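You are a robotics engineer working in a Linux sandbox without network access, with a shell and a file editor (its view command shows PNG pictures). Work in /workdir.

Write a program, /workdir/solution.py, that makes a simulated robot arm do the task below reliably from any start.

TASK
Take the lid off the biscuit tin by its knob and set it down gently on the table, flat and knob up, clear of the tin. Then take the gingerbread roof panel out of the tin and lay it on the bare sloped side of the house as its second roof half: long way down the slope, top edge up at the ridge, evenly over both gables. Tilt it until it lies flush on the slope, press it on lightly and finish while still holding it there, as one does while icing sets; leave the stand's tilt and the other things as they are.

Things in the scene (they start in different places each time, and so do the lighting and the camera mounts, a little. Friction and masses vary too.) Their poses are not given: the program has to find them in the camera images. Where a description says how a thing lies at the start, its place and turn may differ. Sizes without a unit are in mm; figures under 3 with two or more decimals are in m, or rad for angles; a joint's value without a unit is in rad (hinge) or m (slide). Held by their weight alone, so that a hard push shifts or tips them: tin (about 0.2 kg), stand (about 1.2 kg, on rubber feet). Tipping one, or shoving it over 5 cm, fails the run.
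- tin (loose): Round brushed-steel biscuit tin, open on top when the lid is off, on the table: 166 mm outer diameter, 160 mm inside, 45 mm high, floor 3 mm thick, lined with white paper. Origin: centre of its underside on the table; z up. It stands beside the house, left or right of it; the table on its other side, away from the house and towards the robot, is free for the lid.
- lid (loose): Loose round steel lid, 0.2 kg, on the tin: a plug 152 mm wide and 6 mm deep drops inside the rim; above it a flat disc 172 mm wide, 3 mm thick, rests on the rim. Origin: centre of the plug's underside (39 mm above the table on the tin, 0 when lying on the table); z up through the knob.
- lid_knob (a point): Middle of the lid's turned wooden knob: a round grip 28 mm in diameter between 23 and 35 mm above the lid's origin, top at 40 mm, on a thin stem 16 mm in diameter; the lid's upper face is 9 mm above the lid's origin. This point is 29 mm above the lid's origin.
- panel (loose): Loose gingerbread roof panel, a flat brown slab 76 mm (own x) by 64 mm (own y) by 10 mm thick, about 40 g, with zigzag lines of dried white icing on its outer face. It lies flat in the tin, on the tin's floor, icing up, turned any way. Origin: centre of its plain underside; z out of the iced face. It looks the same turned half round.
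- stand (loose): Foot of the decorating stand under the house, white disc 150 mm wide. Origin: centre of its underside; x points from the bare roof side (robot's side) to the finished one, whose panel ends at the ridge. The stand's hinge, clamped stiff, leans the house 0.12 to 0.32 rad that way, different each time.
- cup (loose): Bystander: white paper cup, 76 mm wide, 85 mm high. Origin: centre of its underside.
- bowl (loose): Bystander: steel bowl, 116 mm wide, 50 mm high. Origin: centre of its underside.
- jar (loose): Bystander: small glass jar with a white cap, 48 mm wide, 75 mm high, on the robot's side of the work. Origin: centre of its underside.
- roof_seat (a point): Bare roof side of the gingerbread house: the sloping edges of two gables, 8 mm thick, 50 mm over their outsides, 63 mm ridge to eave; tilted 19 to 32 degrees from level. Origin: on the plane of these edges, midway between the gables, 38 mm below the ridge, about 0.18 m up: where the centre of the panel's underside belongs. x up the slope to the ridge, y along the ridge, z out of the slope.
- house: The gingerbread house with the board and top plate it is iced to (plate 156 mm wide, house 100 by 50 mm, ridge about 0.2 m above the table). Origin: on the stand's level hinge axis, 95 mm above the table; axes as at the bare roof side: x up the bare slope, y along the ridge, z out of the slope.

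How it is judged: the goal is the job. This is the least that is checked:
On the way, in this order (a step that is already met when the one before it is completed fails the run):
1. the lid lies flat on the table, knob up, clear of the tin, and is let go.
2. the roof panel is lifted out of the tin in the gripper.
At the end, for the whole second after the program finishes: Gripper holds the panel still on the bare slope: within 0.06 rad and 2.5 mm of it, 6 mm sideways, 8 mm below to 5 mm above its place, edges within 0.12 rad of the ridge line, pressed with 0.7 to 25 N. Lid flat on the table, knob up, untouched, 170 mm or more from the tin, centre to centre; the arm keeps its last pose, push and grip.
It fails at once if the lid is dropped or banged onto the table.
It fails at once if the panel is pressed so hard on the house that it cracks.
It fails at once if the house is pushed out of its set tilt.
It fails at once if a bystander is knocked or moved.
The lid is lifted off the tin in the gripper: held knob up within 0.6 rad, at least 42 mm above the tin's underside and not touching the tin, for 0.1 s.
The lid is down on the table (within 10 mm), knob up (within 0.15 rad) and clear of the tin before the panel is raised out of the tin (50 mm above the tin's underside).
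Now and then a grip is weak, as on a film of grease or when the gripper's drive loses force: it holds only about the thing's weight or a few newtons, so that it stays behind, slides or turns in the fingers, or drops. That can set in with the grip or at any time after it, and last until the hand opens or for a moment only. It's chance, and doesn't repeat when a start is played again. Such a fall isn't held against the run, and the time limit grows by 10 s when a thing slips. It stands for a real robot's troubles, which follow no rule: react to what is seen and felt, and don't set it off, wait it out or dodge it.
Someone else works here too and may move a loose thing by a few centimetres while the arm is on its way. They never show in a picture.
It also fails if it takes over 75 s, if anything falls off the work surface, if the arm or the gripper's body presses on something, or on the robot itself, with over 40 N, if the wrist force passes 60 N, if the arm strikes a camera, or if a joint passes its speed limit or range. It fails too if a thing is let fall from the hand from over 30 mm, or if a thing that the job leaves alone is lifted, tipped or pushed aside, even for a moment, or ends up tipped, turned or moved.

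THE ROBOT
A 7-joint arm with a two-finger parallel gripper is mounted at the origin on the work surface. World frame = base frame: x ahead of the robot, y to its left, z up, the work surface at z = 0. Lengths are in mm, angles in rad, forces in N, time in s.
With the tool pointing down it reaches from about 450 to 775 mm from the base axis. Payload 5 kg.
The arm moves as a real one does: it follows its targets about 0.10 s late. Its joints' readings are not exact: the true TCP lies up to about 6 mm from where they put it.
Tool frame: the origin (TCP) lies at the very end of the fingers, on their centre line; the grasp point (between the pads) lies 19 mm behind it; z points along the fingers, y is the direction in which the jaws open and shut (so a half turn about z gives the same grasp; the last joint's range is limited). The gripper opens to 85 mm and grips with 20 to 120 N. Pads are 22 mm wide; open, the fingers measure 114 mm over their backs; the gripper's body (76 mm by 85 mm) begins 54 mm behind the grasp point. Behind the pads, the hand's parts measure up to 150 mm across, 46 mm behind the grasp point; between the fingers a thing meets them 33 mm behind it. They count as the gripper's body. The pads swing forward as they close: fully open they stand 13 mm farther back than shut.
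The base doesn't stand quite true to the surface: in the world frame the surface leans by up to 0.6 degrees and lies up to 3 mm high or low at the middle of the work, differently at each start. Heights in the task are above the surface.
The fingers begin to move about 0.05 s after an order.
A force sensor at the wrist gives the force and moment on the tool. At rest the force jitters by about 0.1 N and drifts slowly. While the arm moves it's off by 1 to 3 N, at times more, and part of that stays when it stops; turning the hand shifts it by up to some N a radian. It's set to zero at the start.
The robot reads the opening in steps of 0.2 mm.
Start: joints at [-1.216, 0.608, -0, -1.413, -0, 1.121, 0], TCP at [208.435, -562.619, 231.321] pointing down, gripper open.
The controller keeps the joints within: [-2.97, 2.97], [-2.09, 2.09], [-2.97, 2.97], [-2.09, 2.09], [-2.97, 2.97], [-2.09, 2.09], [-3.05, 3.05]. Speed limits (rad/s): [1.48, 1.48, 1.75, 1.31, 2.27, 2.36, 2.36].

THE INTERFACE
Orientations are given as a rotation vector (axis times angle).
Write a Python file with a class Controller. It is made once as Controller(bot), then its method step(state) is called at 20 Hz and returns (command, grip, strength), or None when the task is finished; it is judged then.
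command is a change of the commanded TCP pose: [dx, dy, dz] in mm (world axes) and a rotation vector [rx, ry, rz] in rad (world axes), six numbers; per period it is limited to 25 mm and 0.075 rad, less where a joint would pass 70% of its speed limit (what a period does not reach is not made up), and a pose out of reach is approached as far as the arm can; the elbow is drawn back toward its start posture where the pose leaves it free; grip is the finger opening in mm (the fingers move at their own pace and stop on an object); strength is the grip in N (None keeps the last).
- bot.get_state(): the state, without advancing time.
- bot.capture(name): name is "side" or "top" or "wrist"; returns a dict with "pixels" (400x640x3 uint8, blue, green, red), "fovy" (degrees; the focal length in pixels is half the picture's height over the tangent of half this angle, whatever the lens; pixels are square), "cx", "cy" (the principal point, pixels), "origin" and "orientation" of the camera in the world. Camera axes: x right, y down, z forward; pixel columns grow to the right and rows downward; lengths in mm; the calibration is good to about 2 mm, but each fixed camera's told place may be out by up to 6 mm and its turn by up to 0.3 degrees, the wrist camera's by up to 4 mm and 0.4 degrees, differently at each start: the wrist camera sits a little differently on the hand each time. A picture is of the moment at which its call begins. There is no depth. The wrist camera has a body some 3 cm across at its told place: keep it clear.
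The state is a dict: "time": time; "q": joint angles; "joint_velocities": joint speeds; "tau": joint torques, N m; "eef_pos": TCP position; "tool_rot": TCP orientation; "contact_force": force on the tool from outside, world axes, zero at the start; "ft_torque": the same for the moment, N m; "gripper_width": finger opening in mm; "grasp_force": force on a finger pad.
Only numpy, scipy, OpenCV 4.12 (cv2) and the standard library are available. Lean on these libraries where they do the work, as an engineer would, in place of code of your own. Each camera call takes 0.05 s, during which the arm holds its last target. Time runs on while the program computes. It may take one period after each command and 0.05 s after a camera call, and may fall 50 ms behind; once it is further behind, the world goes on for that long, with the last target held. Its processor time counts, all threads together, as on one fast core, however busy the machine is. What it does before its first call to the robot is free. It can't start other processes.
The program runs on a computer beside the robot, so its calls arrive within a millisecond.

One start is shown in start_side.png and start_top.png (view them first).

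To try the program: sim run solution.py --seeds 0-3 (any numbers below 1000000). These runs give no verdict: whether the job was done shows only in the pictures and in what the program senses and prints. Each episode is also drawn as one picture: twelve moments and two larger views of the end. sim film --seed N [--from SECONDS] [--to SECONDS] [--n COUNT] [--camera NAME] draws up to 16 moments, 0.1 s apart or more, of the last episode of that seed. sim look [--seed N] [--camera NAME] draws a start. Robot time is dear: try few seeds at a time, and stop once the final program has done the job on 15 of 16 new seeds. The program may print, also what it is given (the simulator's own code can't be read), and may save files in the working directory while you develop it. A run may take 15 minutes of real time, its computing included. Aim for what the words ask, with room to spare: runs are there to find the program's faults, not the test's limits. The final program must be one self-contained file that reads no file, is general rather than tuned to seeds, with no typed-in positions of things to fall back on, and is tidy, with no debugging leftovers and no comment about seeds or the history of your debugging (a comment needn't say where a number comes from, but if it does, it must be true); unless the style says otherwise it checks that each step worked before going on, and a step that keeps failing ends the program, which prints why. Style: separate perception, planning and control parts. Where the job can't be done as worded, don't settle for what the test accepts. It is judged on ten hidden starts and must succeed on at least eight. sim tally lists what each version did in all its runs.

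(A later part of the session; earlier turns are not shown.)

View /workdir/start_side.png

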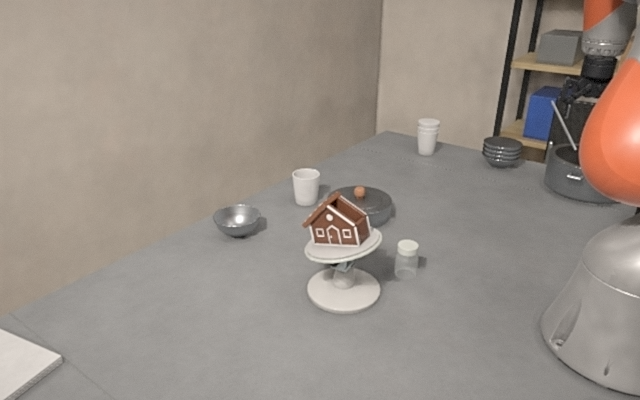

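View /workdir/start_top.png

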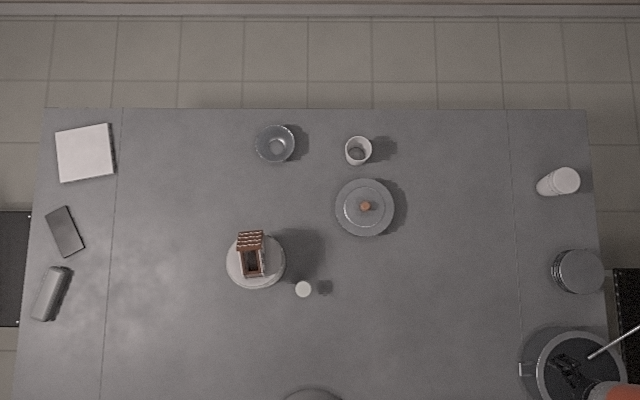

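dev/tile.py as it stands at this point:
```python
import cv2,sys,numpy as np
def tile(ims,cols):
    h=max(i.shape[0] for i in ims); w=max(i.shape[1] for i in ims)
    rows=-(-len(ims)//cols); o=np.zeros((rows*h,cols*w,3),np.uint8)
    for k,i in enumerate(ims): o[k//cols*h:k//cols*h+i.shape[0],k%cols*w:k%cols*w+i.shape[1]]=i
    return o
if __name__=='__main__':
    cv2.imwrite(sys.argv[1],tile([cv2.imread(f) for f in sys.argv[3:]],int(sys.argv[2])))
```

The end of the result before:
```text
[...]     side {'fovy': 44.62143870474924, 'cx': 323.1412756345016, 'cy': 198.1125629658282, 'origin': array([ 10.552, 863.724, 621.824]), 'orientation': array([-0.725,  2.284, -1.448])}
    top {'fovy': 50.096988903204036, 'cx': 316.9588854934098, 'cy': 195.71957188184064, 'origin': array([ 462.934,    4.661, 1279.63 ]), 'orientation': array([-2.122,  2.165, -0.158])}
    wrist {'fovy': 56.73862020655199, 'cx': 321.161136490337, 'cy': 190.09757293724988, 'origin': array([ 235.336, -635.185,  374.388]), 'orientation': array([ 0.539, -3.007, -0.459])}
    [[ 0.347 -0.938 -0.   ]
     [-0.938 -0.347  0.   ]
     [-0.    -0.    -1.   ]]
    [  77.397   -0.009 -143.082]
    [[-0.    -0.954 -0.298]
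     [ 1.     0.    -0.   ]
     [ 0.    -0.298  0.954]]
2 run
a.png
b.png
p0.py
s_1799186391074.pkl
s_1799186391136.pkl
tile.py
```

```bash
cd /workdir; mkdir -p dev/d; cat > dev/p1.py <<'E'
import numpy as np, pickle, time, cv2
from scipy.spatial.transform import Rotation as R
np.set_printoptions(precision=3,suppress=True)
def down(yaw,tilt=0,roll=0): return R.from_euler('z',yaw)*R.from_euler('y',-tilt)*R.from_euler('x',np.pi+roll)
def hit(c,uv,z):
    f=200/np.tan(np.radians(c['fovy'])/2); d=R.from_rotvec(c['orientation']).apply([(uv[0]-c['cx'])/f,(uv[1]-c['cy'])/f,1])
    return c['origin']+d*(z-c['origin'][2])/d[2]
class Controller:
    def __init__(s,bot): s.bot=bot; s.g=s.run(); s.log=[]; s.grip=85; s.tr=[]
    def step(s,st):
        s.st=st; s.tr.append((st,getattr(s,'p',None)))
        try: c=next(s.g)
        except StopIteration:
            pickle.dump((s.log,s.tr),open('dev/d/e_%d.pkl'%(time.time()*1000),'wb')); return None
        return c,s.grip,40
    def cap(s,n):
        c=s.bot.capture(n); c['name']=n; c['st']=s.bot.get_state(); s.log.append(c); return c
    def move(s,p,r,v=250,w=0.8):
        p=np.array(p,float);p0,r0=s.p.copy(),s.r; rv=(r*r0.inv()).as_rotvec()
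        n=int(max(np.linalg.norm(p-p0)/v,np.linalg.norm(rv)/w,0.3)*1.5*20)
        a0=0
        for i in range(1,n+1):
            t=i/n;a=t*t*(3-2*t); s.p=p0+a*(p-p0)
            yield np.r_[(p-p0)*(a-a0),rv*(a-a0)]; a0=a
        s.r=r
        for i in range(8): yield np.zeros(6)
        print(round(s.st['time'],2),s.st['eef_pos'],s.st['eef_pos']-p,(R.from_rotvec(s.st['tool_rot'])*r.inv()).as_rotvec(),s.st['contact_force'],s.st['q'])
    def run(s):
        s.p=s.st['eef_pos'].copy(); s.r=R.from_rotvec(s.st['tool_rot'])
        s.cap('side');s.cap('wrist');c=s.cap('top')
        im=cv2.GaussianBlur(c['pixels'],(3,3),0).astype(float)
        m=((im[...,2]-im[...,1])/(im[...,2]+im[...,1]+10)>0.12).astype(np.uint8)
        m=cv2.morphologyEx(m,cv2.MORPH_CLOSE,np.ones((5,5)))
        n,l,stt,ce=cv2.connectedComponentsWithStats(m)
        b=[(stt[i,4],ce[i]) for i in range(1,n) if abs(hit(c,ce[i],100)[1])<400 and stt[i,4]>20]
        b.sort(key=lambda x:-x[0]); print(b)
        H=hit(c,b[0][1],175);K=hit(c,b[1][1],72); print(H,K)
        yield from s.move([450,-350,330],down(-0.6))
        yield from s.move(K*[1,1,0]+[-30,0,300],down(0)); s.cap('wrist')
        H[2]=180
        for tilt,roll,back,d in [(0,0,30,100),(0.45,0,60,90),(0.45,0,50,55),(0.45,0.5,40,90),(0.1,0.8,20,90),(0.45,-0.5,40,90),(-0.3,0,20,90)]:
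            r=down(0,tilt,roll)
            yield from s.move(H+r.apply([-back,0,-d]),r,w=.6); s.cap('wrist')
        yield from s.move(K*[1,1,0]+[-30,0,280],down(0))
        yield from s.move(K+[-20,0,70],down(0)); s.cap('wrist')
        for g in (64,28,0):
            s.grip=g
            for i in range(14): yield np.zeros(6)
            s.cap('wrist')
E
sim run dev/p1.py --seeds 0; python3 - <<'E'
import pickle,glob,cv2,sys
sys.path.insert(0,'dev');from tile import tile
L,tr=pickle.load(open(sorted(glob.glob('dev/d/e_*'))[-1],'rb'))
cv2.imwrite('dev/a.png',tile([c['pixels'] for c in L[3:]],3))
E
```

View /workdir/dev/a.png

```text
seed 0: ran (28.25 s)
  peaks (forces smoothed over 0.04 s; joint_speed as a share of its limit): {'wrist_N': 2.05, 'joint_speed': 0.7}
  printed:
    [(np.int32(459), array([354.12 , 196.573])), (np.int32(40), array([231.675, 206.65 ]))]
    [ 628.983 -105.978  175.   ] [618.269 228.3    72.   ]
    2.55 [ 449.984 -349.991  329.993] [-0.016  0.009 -0.007] [-0.  0.  0.] [-3.426 -0.372 -0.297] [-0.758  0.459  0.141 -1.388 -0.065  1.3   -0.014]
    6.5 [588.253 228.292 299.993] [-0.016 -0.008 -0.007] [-0.  0.  0.] [-5.405 -2.326 -0.136] [ 0.264  0.626  0.179 -1.208 -0.108  1.316  0.437]
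    8.95 [ 598.962 -105.948  279.976] [-0.021  0.03  -0.024] [-0.  0.  0.] [-5.744 -2.292 -0.019] [-0.191  0.581  0.025 -1.325 -0.014  1.236 -0.165]
    10.5 [ 535.829 -105.957  234.969] [0.02  0.021 0.027] [-0.  0.  0.] [-4.762 -2.44  -1.891] [-0.35   0.278  0.109 -2.     0.187  0.435 -0.404]
    11.4 [ 560.047 -105.962  207.776] [ 0.01   0.016 -0.001] [-0.  0.  0.] [-5.186 -2.553 -1.908] [-0.329  0.371  0.104 -1.957  0.177  0.383 -0.39 ]
    13.05 [ 558.61  -149.117  233.716] [-0.001  0.009 -0.005] [-0.  0.  0.] [-5.382 -2.467 -0.733] [-0.888  0.582  0.415 -1.693  0.562  0.897 -1.017]
    14.6 [ 602.825 -170.524  240.384] [ 0.002  0.016 -0.01 ] [-0.  0.  0.] [-5.742 -2.718  1.667] [-0.751  0.943  0.334 -1.079  0.457  1.513 -0.657]
    18.35 [558.624 -62.783 233.725] [0.013 0.047 0.004] [ 0.  0. -0.] [-4.212 -3.076 -3.095] [ 0.512  0.426 -0.406 -1.937 -0.76   0.605  0.876]
    21.0 [ 636.484 -105.98   271.923] [ 0.011 -0.002  0.033] [-0.  0. -0.] [-5.657 -2.39   1.385] [-0.136  0.929 -0.024 -0.777 -0.027  1.733 -0.153]
    23.45 [588.289 228.316 280.023] [0.02  0.017 0.023] [-0.  0.  0.] [-5.685 -2.375 -0.136] [ 0.355  0.635  0.026 -1.237 -0.016  1.27   0.38 ]
    24.65 [598.276 228.309 141.993] [ 0.007  0.01  -0.007] [-0.  0.  0.] [-5.774 -2.438  0.21 ] [ 0.356  0.799  0.014 -1.329 -0.012  1.014  0.372]
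seed 0 drawn, picture: /workdir/pics/film_3_0.png
1 run
```

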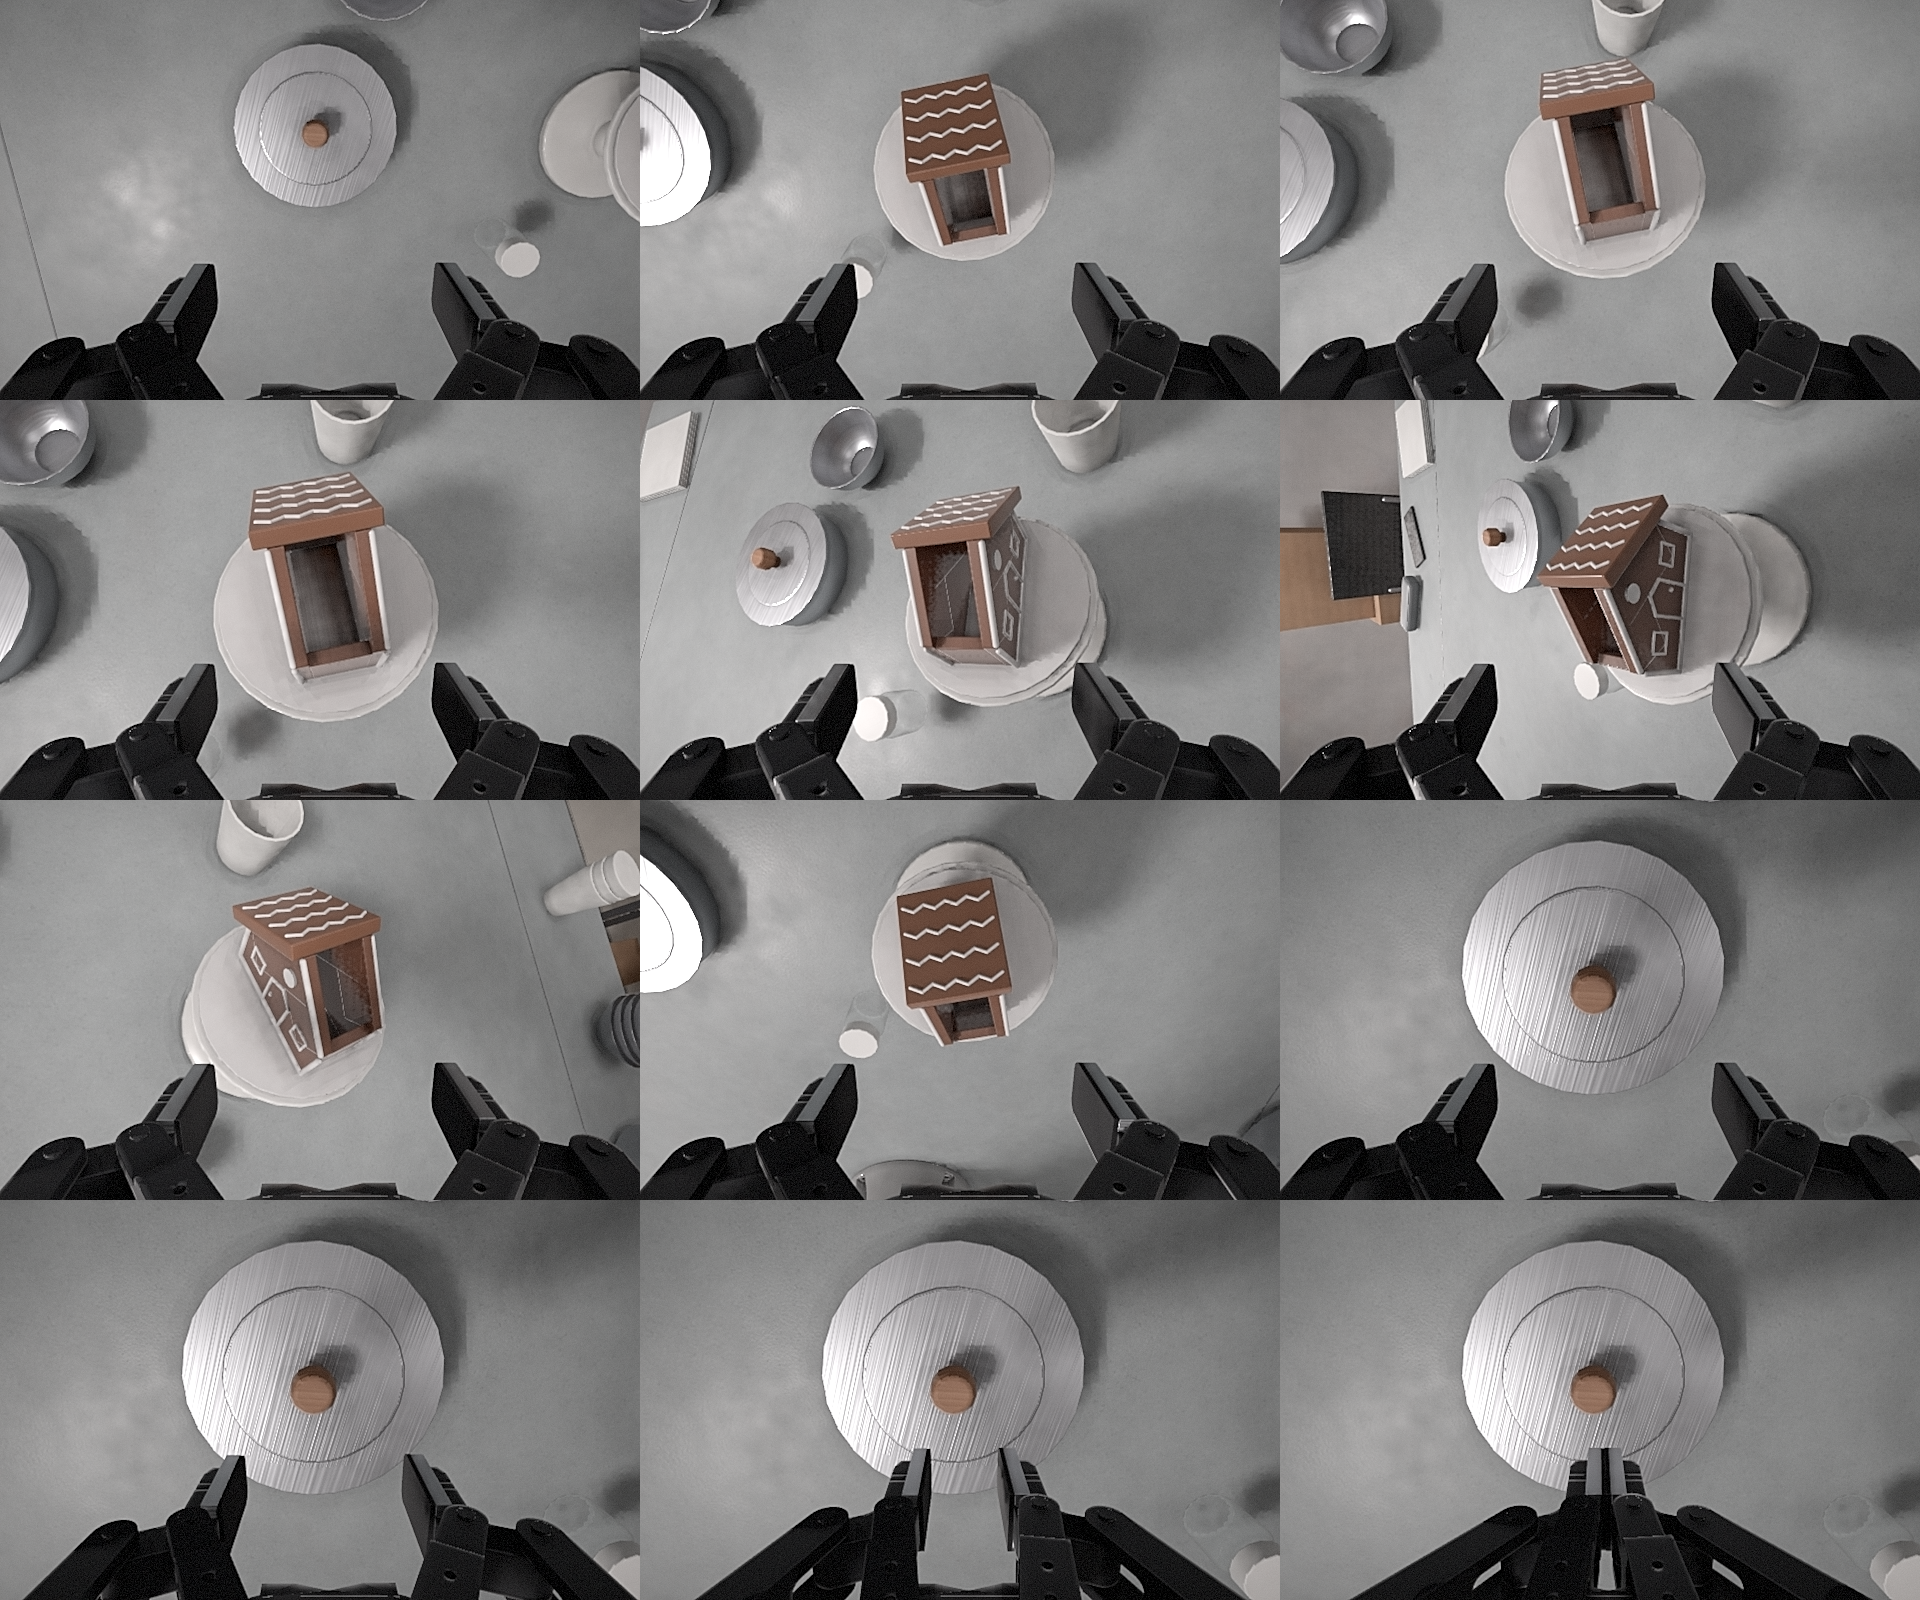

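```bash
cd /workdir; python3 - <<'E'
import pickle,glob,cv2,sys
sys.path.insert(0,'dev');from tile import tile
L,tr=pickle.load(open(sorted(glob.glob('dev/d/e_*'))[-1],'rb'))
cv2.imwrite('dev/a.png',tile([cv2.resize(L[i]['pixels'][60:300,215:415],None,fx=3.3,fy=3.3,interpolation=cv2.INTER_CUBIC) for i in (4,6,7,8,9,10)],3))
import numpy as np
np.set_printoptions(precision=3,suppress=True,linewidth=200)
for st,p in tr[:140:4]+tr[-50:]: print(round(st['time'],2),st['contact_force'],st['ft_torque'],st['gripper_width'],st['grasp_force'], None if p is None else np.linalg.norm(p-st['eef_pos']).round(1))
E
```

View /workdir/dev/a.png

```text
0.0 [0. 0. 0.] [-0.003 -0.002 -0.005] 85.32000000000001 0.0 None
0.35 [-0.803  0.104 -0.006] [-0.042  0.047  0.002] 84.96000000000001 0.0 6.3
0.55 [-0.983 -0.256 -1.132] [-0.022  0.037 -0.009] 84.96000000000001 0.0 13.7
0.75 [-2.128 -0.877  0.37 ] [-0.018  0.054  0.005] 84.96000000000001 0.0 19.1
0.95 [-1.745 -0.836 -0.679] [-0.02   0.043  0.002] 84.96000000000001 0.0 22.6
1.15 [-1.116  0.086 -0.164] [0.006 0.051 0.004] 84.96000000000001 0.0 24.2
1.35 [-2.277  0.768 -1.204] [0.009 0.068 0.014] 84.96000000000001 0.0 23.8
1.55 [-2.282  0.694  0.186] [0.002 0.069 0.017] 84.96000000000001 0.0 21.5
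1.75 [-2.365  0.788 -0.282] [0.015 0.089 0.021] 84.96000000000001 0.0 17.2
1.95 [-1.675  0.295 -0.145] [0.014 0.075 0.016] 84.96000000000001 0.0 11.0
2.15 [-2.733  0.658 -0.195] [0.022 0.072 0.02 ] 84.96000000000001 0.0 2.8
2.35 [-3.394 -0.398  0.011] [-0.029  0.124  0.02 ] 84.96000000000001 0.0 0.0
2.55 [-3.426 -0.372 -0.297] [-0.009  0.111  0.018] 84.96000000000001 0.0 0.0
2.75 [-3.47  -0.704 -0.416] [-0.048  0.127  0.015] 84.96000000000001 0.0 3.6
2.95 [-3.176 -0.825  0.22 ] [-0.035  0.125  0.021] 84.96000000000001 0.0 8.4
3.15 [-3.313 -0.868 -0.441] [-0.025  0.134  0.015] 84.96000000000001 0.0 12.5
3.35 [-3.903 -1.765  0.148] [-0.05   0.133  0.018] 84.96000000000001 0.0 16.0
3.55 [-3.457 -1.595 -0.689] [-0.03   0.132  0.021] 84.96000000000001 0.0 18.9
3.75 [-3.938 -0.997 -0.395] [-0.048  0.133  0.018] 84.96000000000001 0.0 21.1
3.95 [-4.11  -0.627 -0.461] [-0.041  0.155  0.014] 84.96000000000001 0.0 22.8
4.15 [-4.175 -1.82  -0.378] [-0.033  0.151  0.02 ] 84.96000000000001 0.0 23.8
4.35 [-4.359 -1.873 -0.748] [-0.054  0.153  0.04 ] 84.96000000000001 0.0 24.2
4.55 [-3.95  -0.473 -0.78 ] [-0.052  0.155  0.027] 84.96000000000001 0.0 24.1
4.75 [-5.266 -2.363  0.595] [-0.051  0.173  0.036] 84.96000000000001 0.0 23.3
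4.95 [-4.615 -1.475 -0.027] [-0.052  0.174  0.035] 84.96000000000001 0.0 21.8
5.15 [-6.649 -2.128 -1.076] [-0.046  0.185  0.033] 84.96000000000001 0.0 19.8
5.35 [-5.063 -1.713  0.593] [-0.058  0.182  0.044] 84.96000000000001 0.0 17.1
5.55 [-5.378 -1.539  0.829] [-0.054  0.188  0.046] 84.96000000000001 0.0 13.8
5.75 [-5.273 -2.267  0.145] [-0.049  0.183  0.044] 84.96000000000001 0.0 9.9
5.95 [-4.81  -1.955  0.157] [-0.069  0.188  0.037] 84.96000000000001 0.0 5.4
6.15 [-5.414 -1.975 -0.063] [-0.056  0.19   0.039] 84.96000000000001 0.0 0.6
6.35 [-5.482 -2.397  0.005] [-0.085  0.194  0.043] 84.96000000000001 0.0 0.1
6.6 [-5.484 -2.337 -0.091] [-0.079  0.191  0.054] 84.96000000000001 0.0 0.6
6.8 [-5.861 -1.536 -0.152] [-0.023  0.195  0.046] 84.96000000000001 0.0 8.3
7.0 [-5.623 -1.51   0.167] [-0.051  0.197  0.056] 84.96000000000001 0.0 15.2
24.3 [-5.291 -2.444 -2.121] [-0.086  0.181  0.063] 84.96000000000001 0.0 2.7
24.35 [-5.439 -2.523 -0.825] [-0.077  0.177  0.039] 84.96000000000001 0.0 0.8
24.4 [-5.534 -2.503 -0.305] [-0.09   0.192  0.05 ] 84.96000000000001 0.0 0.2
24.45 [-5.558 -2.583  0.003] [-0.092  0.183  0.056] 84.96000000000001 0.0 0.1
24.5 [-5.644 -2.592  0.06 ] [-0.079  0.194  0.042] 84.96000000000001 0.0 0.0
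24.55 [-5.463 -2.523 -0.03 ] [-0.08   0.202  0.042] 84.96000000000001 0.0 0.0
24.6 [-5.565 -2.375  0.163] [-0.073  0.198  0.051] 84.96000000000001 0.0 0.0
24.65 [-5.774 -2.438  0.21 ] [-0.082  0.189  0.046] 84.96000000000001 0.0 0.0
24.75 [-5.727 -2.419  0.169] [-0.088  0.189  0.048] 84.96000000000001 0.0 0.0
24.8 [-5.559 -2.132  0.174] [-0.083  0.186  0.048] 79.38000000000001 0.0 0.0
24.85 [-5.727 -2.459  0.11 ] [-0.079  0.195  0.041] 72.72000000000001 0.0 0.0
24.9 [-5.56  -2.483  0.092] [-0.08   0.185  0.033] 65.88000000000001 0.0 0.0
24.95 [-5.503 -2.513  0.043] [-0.085  0.194  0.051] 64.08 0.0 0.0
25.0 [-5.764 -2.371  0.163] [-0.089  0.208  0.057] 64.08 0.0 0.0
25.05 [-5.497 -2.472  0.117] [-0.09  0.2   0.04] 64.08 0.0 0.0
25.1 [-5.736 -2.585  0.149] [-0.082  0.198  0.042] 64.08 0.0 0.0
25.15 [-5.612 -2.456  0.025] [-0.068  0.196  0.045] 64.08 0.0 0.0
25.2 [-5.61  -2.395  0.165] [-0.09   0.184  0.039] 64.08 0.0 0.0
25.25 [-5.581 -2.481  0.057] [-0.089  0.2    0.033] 64.08 0.0 0.0
25.3 [-5.57  -2.446  0.112] [-0.078  0.201  0.046] 64.08 0.0 0.0
25.35 [-5.776 -2.498  0.102] [-0.075  0.199  0.051] 64.08 0.0 0.0
25.4 [-5.626 -2.578  0.112] [-0.087  0.191  0.051] 64.08 0.0 0.0
25.5 [-5.687 -2.252  0.045] [-0.092  0.203  0.046] 64.08 0.0 0.0
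25.55 [-5.691 -2.62   0.015] [-0.084  0.185  0.055] 58.14000000000001 0.0 0.0
25.6 [-5.707 -2.54   0.095] [-0.09   0.188  0.035] 50.940000000000005 0.0 0.0
25.65 [-5.586 -2.46   0.098] [-0.081  0.206  0.038] 43.38 0.0 0.0
25.7 [-5.685 -2.482  0.188] [-0.083  0.202  0.052] 35.82000000000001 0.0 0.0
25.75 [-5.668 -2.515  0.141] [-0.077  0.187  0.05 ] 28.800000000000004 0.0 0.0
25.8 [-5.817 -2.483  0.077] [-0.077  0.196  0.052] 28.080000000000002 0.0 0.0
25.85 [-5.682 -2.465  0.174] [-0.067  0.191  0.044] 28.080000000000002 0.0 0.0
25.9 [-5.691 -2.294  0.26 ] [-0.083  0.201  0.047] 28.080000000000002 0.0 0.0
25.95 [-5.656 -2.337  0.194] [-0.079  0.19   0.044] 28.080000000000002 0.0 0.0
26.0 [-5.561 -2.37   0.111] [-0.086  0.199  0.039] 28.080000000000002 0.0 0.0
26.05 [-5.626 -2.391  0.209] [-0.086  0.19   0.045] 28.080000000000002 0.0 0.0
26.1 [-5.734 -2.487  0.303] [-0.095  0.183  0.028] 28.080000000000002 0.0 0.0
26.15 [-5.716 -2.529  0.133] [-0.086  0.204  0.036] 28.080000000000002 0.0 0.0
26.25 [-5.516 -2.343  0.167] [-0.08   0.197  0.054] 28.080000000000002 0.0 0.0
26.3 [-5.582 -2.372 -0.088] [-0.097  0.195  0.041] 22.14 0.0 0.0
26.35 [-5.568 -2.442  0.127] [-0.09   0.188  0.051] 14.76 0.0 0.0
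26.4 [-5.674 -2.373  0.148] [-0.085  0.193  0.05 ] 7.200000000000001 0.0 0.0
26.45 [-5.666 -2.42   0.092] [-0.068  0.184  0.057] 0.7200000000000001 0.0 0.1
26.5 [-5.694 -2.383  0.25 ] [-0.08   0.193  0.048] 0.0 0.0 0.0
26.55 [-5.616 -2.601 -0.058] [-0.083  0.197  0.044] 0.0 0.0 0.0
26.6 [-5.73  -2.512  0.087] [-0.083  0.203  0.05 ] 0.0 0.0 0.0
26.65 [-5.576 -2.508  0.098] [-0.078  0.193  0.042] 0.0 0.0 0.0
26.7 [-5.588 -2.346  0.113] [-0.094  0.188  0.038] 0.0 0.0 0.0
26.75 [-5.637 -2.411  0.163] [-0.096  0.195  0.048] 0.0 0.0 0.0
26.8 [-5.671 -2.6   -0.004] [-0.085  0.189  0.041] 0.0 0.0 0.0
26.85 [-5.825 -2.346  0.223] [-0.088  0.191  0.046] 0.0 0.0 0.0
26.9 [-5.756 -2.601  0.219] [-0.082  0.193  0.047] 0.0 0.0 0.0
```

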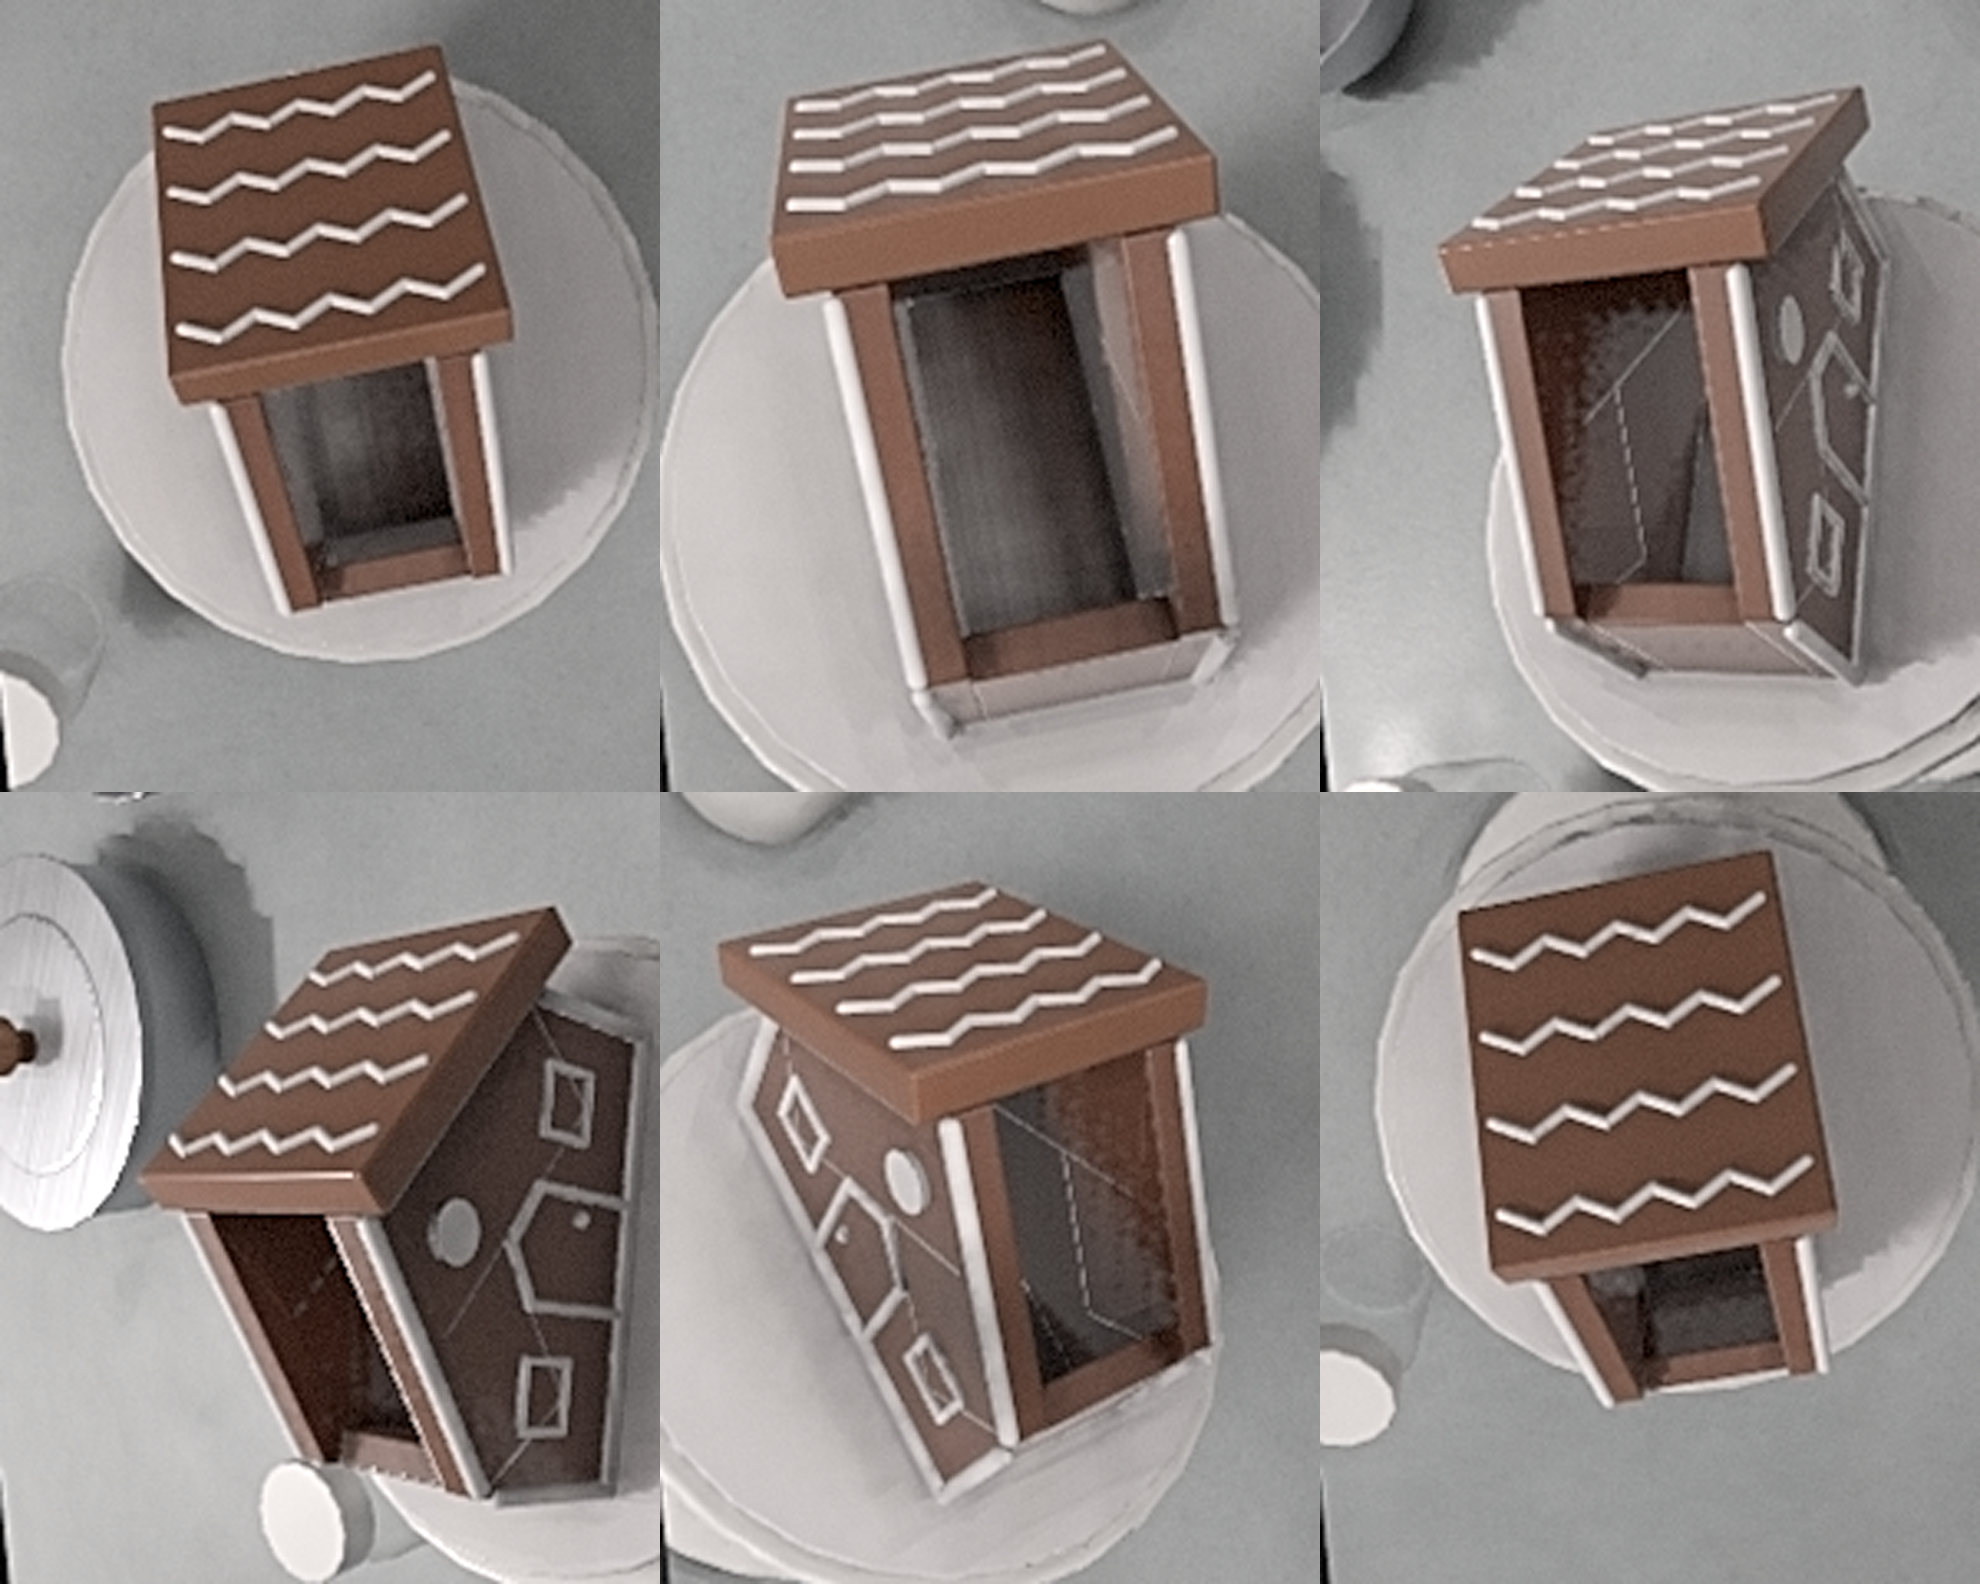

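```bash
cd /workdir; cat > dev/ba.py <<'E'
import pickle,glob,cv2,sys,numpy as np
from scipy.spatial.transform import Rotation as R
from scipy.optimize import least_squares
np.set_printoptions(precision=3,suppress=True,linewidth=200)
L,tr=pickle.load(open(sorted(glob.glob('dev/d/e_*'))[0],'rb'))
O={4:dict(FL=(152,104),FR=(439,44),TL=(169,377),TR=(512,308),BL=(181,404),BR=(513,340),EL=(291,612),ER=(501,572)),
6:dict(FL=(787,99),FR=(1108,39),TL=(772,237),TR=(1215,156),BL=(783,298),BR=(1219,216),EL=(927,687),ER=(1222,625)),
7:dict(FL=(1620,121),FR=(1860,86),TL=(1440,248),TR=(1758,204),BL=(1451,293),BR=(1767,257),EL=(1547,617),ER=(1777,621),GR=(1869,122)),
8:dict(FL=(329,952),FR=(555,907),TL=(141,1178),TR=(357,1176),BL=(158,1208),BR=(381,1215),GR=(572,941)),
9:dict(FL=(720,944),FR=(979,881),TL=(917,1072),TR=(1207,980),BL=(918,1122),BR=(1203,1028),EL=(1018,1441),ER=(1209,1347),GL=(723,980)),
10:dict(FL=(1458,912),FR=(1771,850),TL=(1491,1271),TR=(1838,1207),EL=(1616,1401),ER=(1817,1368))}
names='x y z yaw tilt ox oy oz pitch L W T s0 E k1'.split()
x0=np.array([640,-105,200,.15,.45,0,0,0,.663,76,64,10,0,63,0.])
def res(x):
    _,_,_,yaw,tilt,_,_,_,pitch,Ln,W,T,s0,E,k1=x
    Rh=R.from_euler('ZY',[yaw,-tilt]); d=np.array([np.cos(2*pitch),0,-np.sin(2*pitch)]); n=np.array([np.sin(2*pitch),0,np.cos(2*pitch)])
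    r=[]
    for k,(i,o) in enumerate(O.items()):
        c=L[i];f=200/np.tan(np.radians(c['fovy'])/2);Rc=R.from_rotvec(c['orientation']);oc=c['origin']+R.from_rotvec(c['st']['tool_rot']).apply(x[5:8])
        for nm,uv in o.items():
            y=np.array([0,1.,0])*(1 if nm[1]=='L' else -1)
            p={'F':d*(s0+Ln)+n*T+y*W/2,'G':d*(s0+Ln)+y*W/2,'T':d*s0+n*T+y*W/2,'B':d*s0+y*W/2,'E':np.array([-E,0,0])+25*y}[nm[0]]
            q=Rc.inv().apply(x[:3]+Rh.apply(p)-oc);q=q[:2]/q[2];q=q*(1+k1*q@q)
            u=(np.array(uv)-[k%3*660,k//3*792]+.5)/3.3-.5+[215,60]
            r+=list(q*f+[c['cx'],c['cy']]-u)
    return np.array(r)
for free in (range(5),range(8),range(9),range(14),range(15)):
    free=list(free)
    def g(v):
        x=x0.copy();x[free]=v;return res(x)
    s=least_squares(g,x0[free]);sd=np.sqrt(np.diag(np.linalg.inv(s.jac.T@s.jac)))*s.fun.std()
    print(s.fun.std(),' '.join('%s=%.3f(%.3f)'%(names[i],v,e) for i,v,e in zip(free,s.x,sd)))
sys.path.insert(0,'dev');from tile import tile
cv2.imwrite('dev/a.png',tile([cv2.resize((255*(L[i]['pixels'][235:335,170:480]/255)**.6).astype(np.uint8),None,fx=5,fy=5,interpolation=cv2.INTER_CUBIC) for i in (3,12,14)],1))
E
python3 dev/ba.py
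```

View /workdir/dev/a.png

```text
1.4599155692327825 x=617.323(0.157) y=-104.720(0.143) z=200.557(0.265) yaw=0.197(0.003) tilt=0.430(0.004)
1.3887475669094143 x=616.759(1.035) y=-104.677(0.936) z=200.797(0.354) yaw=0.196(0.003) tilt=0.431(0.004) ox=-0.110(1.031) oy=-0.061(0.880) oz=-2.031(0.654)
1.3282008155637612 x=616.856(0.994) y=-105.095(0.911) z=200.487(0.357) yaw=0.196(0.003) tilt=0.409(0.009) ox=0.145(0.993) oy=0.357(0.858) oz=-3.131(0.734) pitch=0.648(0.005)
1.0040491850986346 x=644.889(649760.665) y=-99.269(128794.677) z=168.546(818164.278) yaw=0.196(0.002) tilt=-0.058(8826.560) ox=2.043(0.892) oy=-0.033(0.672) oz=-8.514(1.679) pitch=0.416(4413.280) L=77.905(0.654) W=65.249(0.517) T=9.037(0.256) s0=-43.274(1052696.432) E=88.218(708421.863)
0.9925334130558932 x=631.515(1202264.867) y=-101.887(238277.687) z=185.211(1502040.106) yaw=0.196(0.002) tilt=0.155(22203.529) ox=1.467(0.958) oy=-0.056(0.674) oz=-7.015(1.955) pitch=0.521(11101.764) L=78.237(0.698) W=65.275(0.513) T=9.102(0.270) s0=-21.780(1938644.089) E=75.361(979004.950) k1=-0.117(0.077)
```

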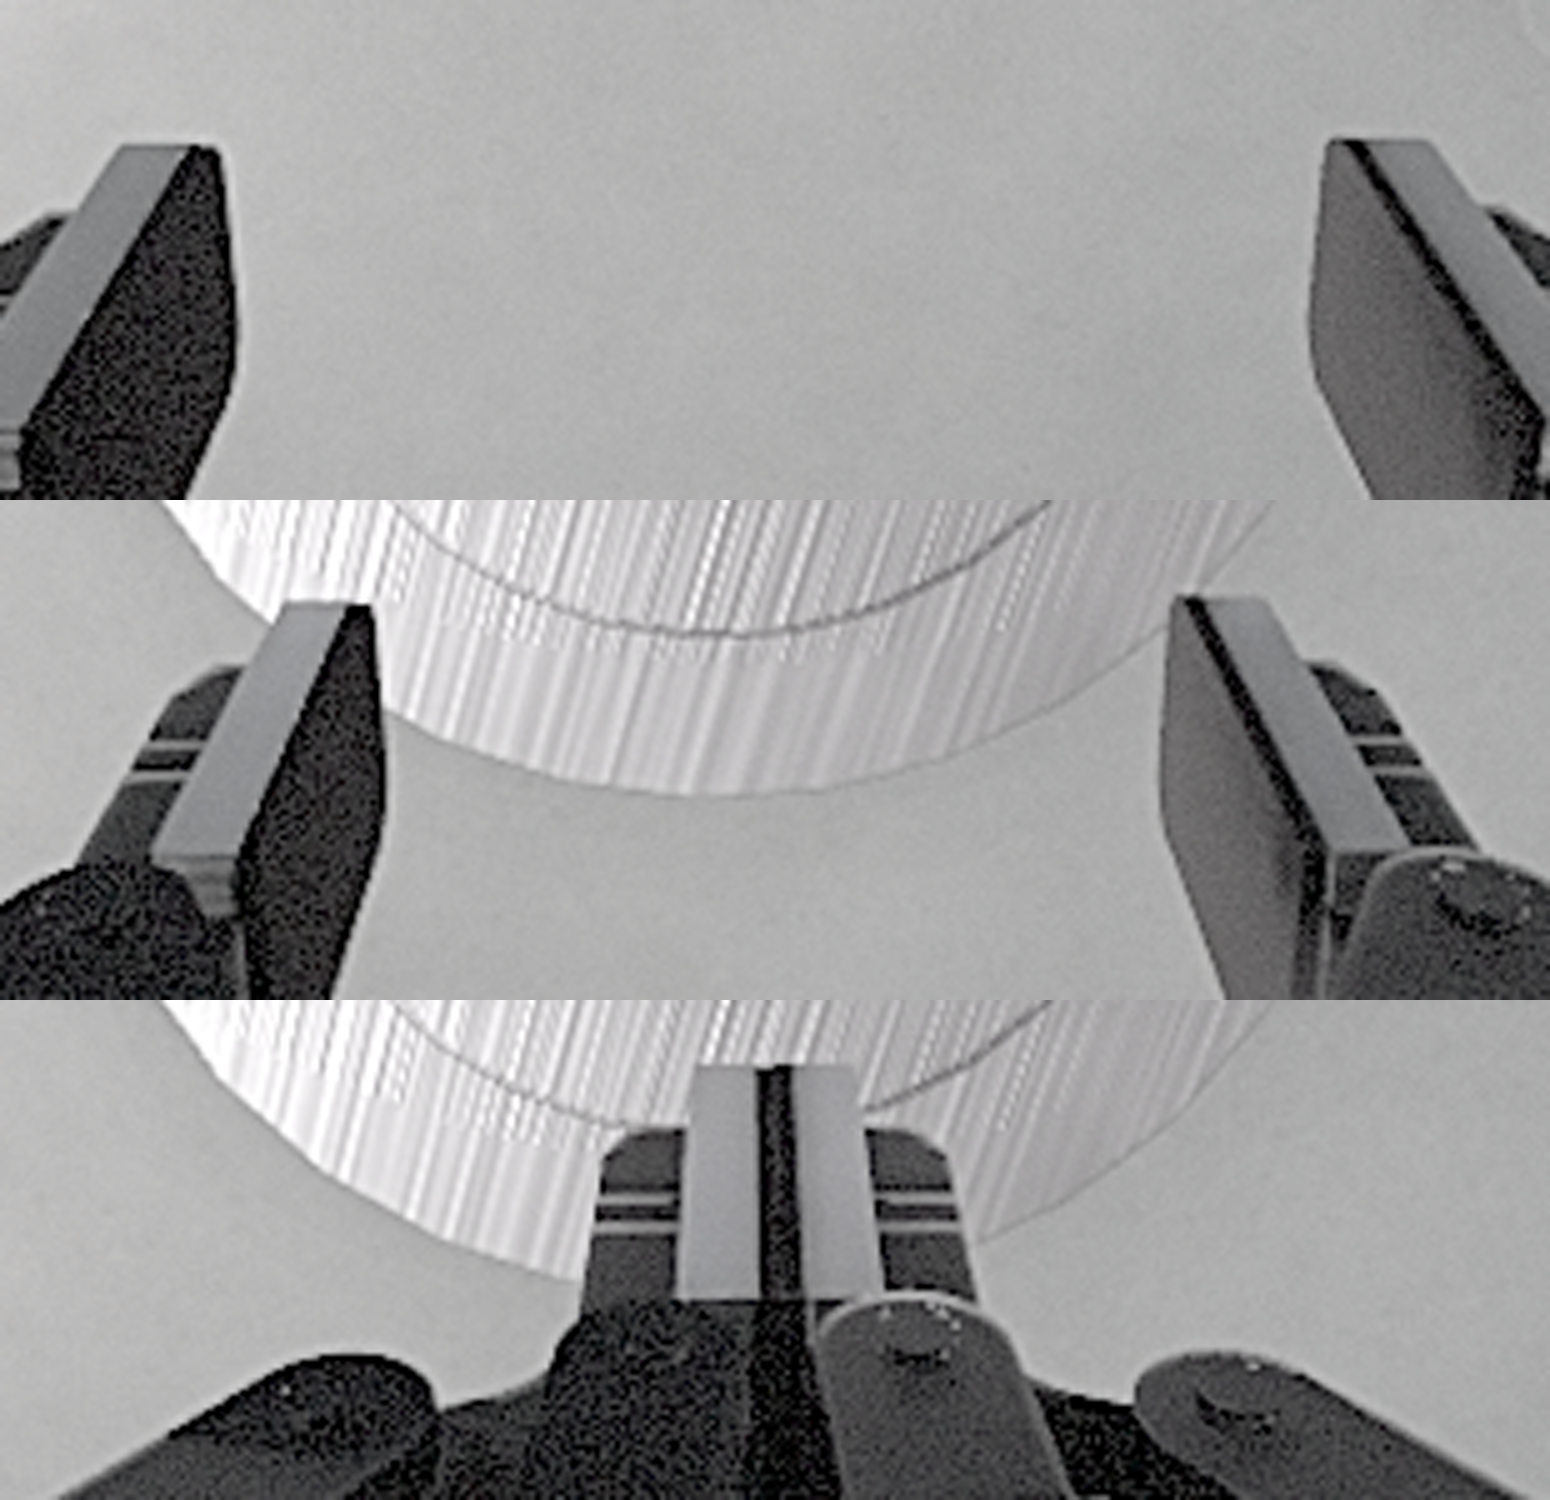

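```bash
cd /workdir; cat > dev/ba2.py <<'E'
exec(open('dev/ba.py').read().split("names=")[0])
N='FL FR TL TR BL BR EL ER GR'.split()
def res(x,pr=True):
    P=dict(zip(N,x[7:].reshape(-1,3)));r=[]
    for k,(i,o) in enumerate(O.items()):
        c=L[i];f=200/np.tan(np.radians(c['fovy'])/2);Rc=R.from_rotvec(c['orientation'])*R.from_rotvec(x[3:6]);oc=c['origin']+R.from_rotvec(c['st']['tool_rot']).apply(x[:3])
        for nm,uv in o.items():
            if nm not in P: continue
            q=Rc.inv().apply(P[nm]-oc);q=q[:2]/q[2];q=q*(1+x[6]*q@q)
            u=(np.array(uv)-[k%3*660,k//3*792]+.5)/3.3-.5+[215,60]
            e=q*f+[c['cx'],c['cy']]-u; r+=list(e)
            if not pr: print(i,nm,e)
    return np.r_[r,x[:3]/3*.4,x[3:6]/.005*.4,x[6]/.1*.4]
s=least_squares(res,np.r_[np.zeros(7),np.tile([620,-105,190],9)]);print(s.fun.std(),s.x[:7]);res(s.x,False)
P=s.x[7:].reshape(-1,3);o=(P[4]+P[5])/2
Q=R.from_euler('z',-.196).apply(P-o)
for n,q in zip(N,Q):print(n,q)
for a,b in ((0,2),(1,3),(2,4),(3,5),(4,6),(5,7),(1,8),(8,5)):
    d=Q[a]-Q[b];print(N[a],N[b],np.hypot(d[0],d[2]),np.arctan2(d[2],d[0]))
for c in L[3:]:
    Rt=R.from_rotvec(c['st']['tool_rot']);print(Rt.inv().apply(c['origin']-c['st']['eef_pos']),(Rt.inv()*R.from_rotvec(c['orientation'])).as_rotvec())
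E
python3 dev/ba2.py
```

```text
0.802639259340993 [ 1.445  0.098 -0.26  -0.005 -0.002  0.008 -0.121]
4 FL [ 1.21  -0.489]
4 FR [0.03  0.246]
4 TL [0.674 0.26 ]
4 TR [-0.186  0.496]
4 BL [-0.059  0.965]
4 BR [-0.428  0.825]
4 EL [ 0.474 -0.06 ]
4 ER [ 0.454 -0.035]
6 FL [ 0.984 -0.129]
6 FR [0.186 0.064]
6 TL [0.234 0.558]
6 TR [-0.397 -0.367]
6 BL [ 0.133 -0.333]
6 BR [-0.843 -0.006]
6 EL [-0.094 -0.073]
6 ER [-0.496  0.487]
7 FL [-4.971  2.991]
7 FR [0.843 0.498]
7 TL [-0.161  0.014]
7 TR [0.527 0.051]
7 BL [-0.309 -0.156]
7 BR [0.196 0.145]
7 EL [0.013 0.015]
7 ER [0.072 0.349]
7 GR [0.324 0.341]
8 FL [ 1.503 -1.215]
8 FR [-0.153  0.031]
8 TL [-0.496 -0.403]
8 TR [ 1.292 -0.392]
8 BL [0.786 0.219]
8 BR [0.816 0.221]
8 GR [-0.34  -0.272]
9 FL [ 0.1   -1.119]
9 FR [ 0.058 -0.968]
9 TL [-0.757 -0.523]
9 TR [ 0.138 -0.85 ]
9 BL [-0.355 -0.442]
9 BR [ 0.64  -1.272]
9 EL [-0.13   0.043]
9 ER [-0.32  -1.079]
10 FL [ 0.444 -0.66 ]
10 FR [-0.901  0.114]
10 TL [0.228 0.064]
10 TR [-0.891  1.474]
10 EL [-0.216  0.176]
10 ER [0.121 0.292]
FL [ 55.28   31.397 -54.244]
FR [ 54.59  -31.977 -54.131]
TL [ 7.396 31.052  5.42 ]
TR [  7.15  -32.26    4.677]
BL [ 0.285 31.698  0.459]
BR [ -0.285 -31.698  -0.459]
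EL [-58.807  24.52  -27.572]
ER [-59.088 -23.445 -28.307]
GR [ 48.292 -32.115 -58.735]
FL TL 76.50307257140172 -0.8944957729306958
FR TR 75.55812826087922 -0.8919864519103965
TL BL 8.670037035413134 0.6091175993525704
TR BR 9.036471223410876 0.604563516159804
BL EL 65.40376926842269 0.4429383783816391
BR ER 65.06350382524442 0.4422903656471781
FR GR 7.800643648273661 0.6311626065249811
GR BR 75.8667048475536 -0.8759077546489742
[  77.402    0.008 -143.063] [-0.237 -0.238  1.558]
[  77.394   -0.02  -143.061] [-0.237 -0.238  1.558]
[  77.387   -0.012 -143.079] [-0.238 -0.238  1.558]
[  77.387   -0.023 -143.064] [-0.238 -0.238  1.558]
[  77.387    0.016 -143.093] [-0.238 -0.238  1.558]
[  77.391   -0.012 -143.065] [-0.238 -0.238  1.558]
[  77.389   -0.024 -143.065] [-0.238 -0.238  1.558]
[  77.389    0.004 -143.061] [-0.238 -0.238  1.558]
[  77.383   -0.037 -143.057] [-0.238 -0.238  1.558]
[  77.39    -0.024 -143.076] [-0.237 -0.238  1.558]
[  77.392   -0.029 -143.079] [-0.237 -0.238  1.558]
[  77.39    -0.019 -143.055] [-0.238 -0.238  1.558]
```

```bash
cd /workdir; sed -i 's/7:dict(FL=(1620,121),/7:dict(/' dev/ba.py; python3 dev/ba2.py | grep -v '^[0-9]* [A-Z]' | head -18; python3 dev/ba.py; python3 - <<'E'
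import pickle,glob,cv2,sys,numpy as np
from scipy.ndimage import map_coordinates,gaussian_filter
L,tr=pickle.load(open(sorted(glob.glob('dev/d/e_*'))[0],'rb'))
def trace(c,a,b,mode,w=6):
    g=gaussian_filter(c['pixels'].mean(2),.8);a=np.array(a,float);b=np.array(b,float);d=(b-a)/np.linalg.norm(b-a);n=np.array([-d[1],d[0]])
    s=np.arange(-w,w,.1);P=[]
    for t in np.linspace(0,1,40):
        p=a+t*(b-a);v=sum(map_coordinates(g,(p+k*d+s[:,None]*n)[:,::-1].T,order=3) for k in(-2,0,2))
        P.append(p+n*s[np.argmin(v) if mode=='l' else np.argmax(abs(np.gradient(v)))])
    return np.array(P)
def test(c,P):
    f=200/np.tan(np.radians(c['fovy'])/2);K=np.array([[f,0,c['cx']],[0,f,c['cy']],[0,0,1]])
    o=[]
    for k in np.arange(-.16,.061,.02):
        q=cv2.undistortPoints(P[:,None],K,np.array([k,0,0,0]))[:,0]*f;q-=q.mean(0);n=np.linalg.svd(q)[2][1];o.append('%.2f:%.2f'%(k,np.mean(abs(q@n))))
    print(c['name'],*o)
test(L[1],np.r_[trace(L[1],(10,10),(268,101),'l'),trace(L[1],(474,173),(520,189),'l',3),trace(L[1],(600,216),(634,228),'l',3)])
test(L[3],trace(L[3],(3,135),(54,328),'l'))
test(L[2],trace(L[2],(45,101),(580,100),'e',4))
test(L[2],trace(L[2],(116,108),(98,395),'l',4))
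E
```

```text
0.4611743679414739 [-0.256 -0.098 -1.47  -0.002  0.001  0.005 -0.128]
FL [ 55.113  32.198 -53.681]
FR [ 55.077 -32.199 -54.096]
TL [ 7.292 31.228  5.52 ]
TR [  7.173 -32.418   4.929]
BL [ 0.234 31.866  0.35 ]
BR [ -0.234 -31.866  -0.35 ]
EL [-59.039  24.374 -27.589]
ER [-59.212 -23.787 -28.214]
GR [ 48.683 -32.611 -58.421]
FL TL 76.1029160128452 -0.891341917339393
FR TR 76.01801647931269 -0.8890381993219282
TL BL 8.749176429370738 0.6321945227530933
TR BR 9.096248318625623 0.6192085102531146
BL EL 65.52798759661363 0.4404861193849059
BR ER 65.22891731234452 0.441359132118994
FR GR 7.718946089785632 0.5947122593872004
GR BR 75.92825937856628 -0.8707470406069052
1.296113141067284 x=617.284(0.140) y=-104.670(0.127) z=200.599(0.237) yaw=0.199(0.003) tilt=0.429(0.004)
1.1981600191097046 x=616.053(0.904) y=-104.945(0.809) z=200.697(0.306) yaw=0.199(0.002) tilt=0.430(0.003) ox=-0.768(0.899) oy=0.247(0.761) oz=-2.124(0.565)
1.1390352875119516 x=616.142(0.863) y=-105.310(0.782) z=200.420(0.306) yaw=0.198(0.002) tilt=0.410(0.007) ox=-0.536(0.861) oy=0.613(0.736) oz=-3.122(0.630) pitch=0.650(0.004)
0.7207672122224891 x=638.861(531373.687) y=-100.595(106448.460) z=175.097(667964.366) yaw=0.198(0.001) tilt=0.018(8185.835) ox=1.401(0.646) oy=0.339(0.483) oz=-8.995(1.210) pitch=0.454(4092.918) L=77.590(0.472) W=65.607(0.375) T=9.007(0.190) s0=-34.659(860154.431) E=82.799(529600.484)
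0.7193715635742205 x=639.537(1070081.675) y=-100.447(214330.166) z=174.230(1341893.361) yaw=0.198(0.002) tilt=0.008(16178.890) ox=1.231(0.703) oy=0.328(0.484) oz=-8.536(1.430) pitch=0.448(8089.446) L=77.684(0.498) W=65.611(0.375) T=9.027(0.202) s0=-35.775(1729650.251) E=83.476(1080599.013) k1=-0.035(0.059)
wrist -0.16:4.65 -0.14:3.58 -0.12:2.79 -0.10:2.15 -0.08:1.62 -0.06:1.17 -0.04:0.78 -0.02:0.44 -0.00:0.21 0.02:0.32 0.04:0.55 0.06:0.77
wrist -0.16:3.54 -0.14:2.62 -0.12:2.02 -0.10:1.59 -0.08:1.29 -0.06:1.06 -0.04:0.87 -0.02:0.73 -0.00:0.62 0.02:0.53 0.04:0.46 0.06:0.44
top -0.16:2.42 -0.14:2.10 -0.12:1.80 -0.10:1.53 -0.08:1.27 -0.06:1.04 -0.04:0.83 -0.02:0.66 -0.00:0.52 0.02:0.42 0.04:0.46 0.06:0.57
top -0.16:1.95 -0.14:1.67 -0.12:1.43 -0.10:1.22 -0.08:1.05 -0.06:0.92 -0.04:0.82 -0.02:0.74 -0.00:0.66 0.02:0.59 0.04:0.60 0.06:0.63
```

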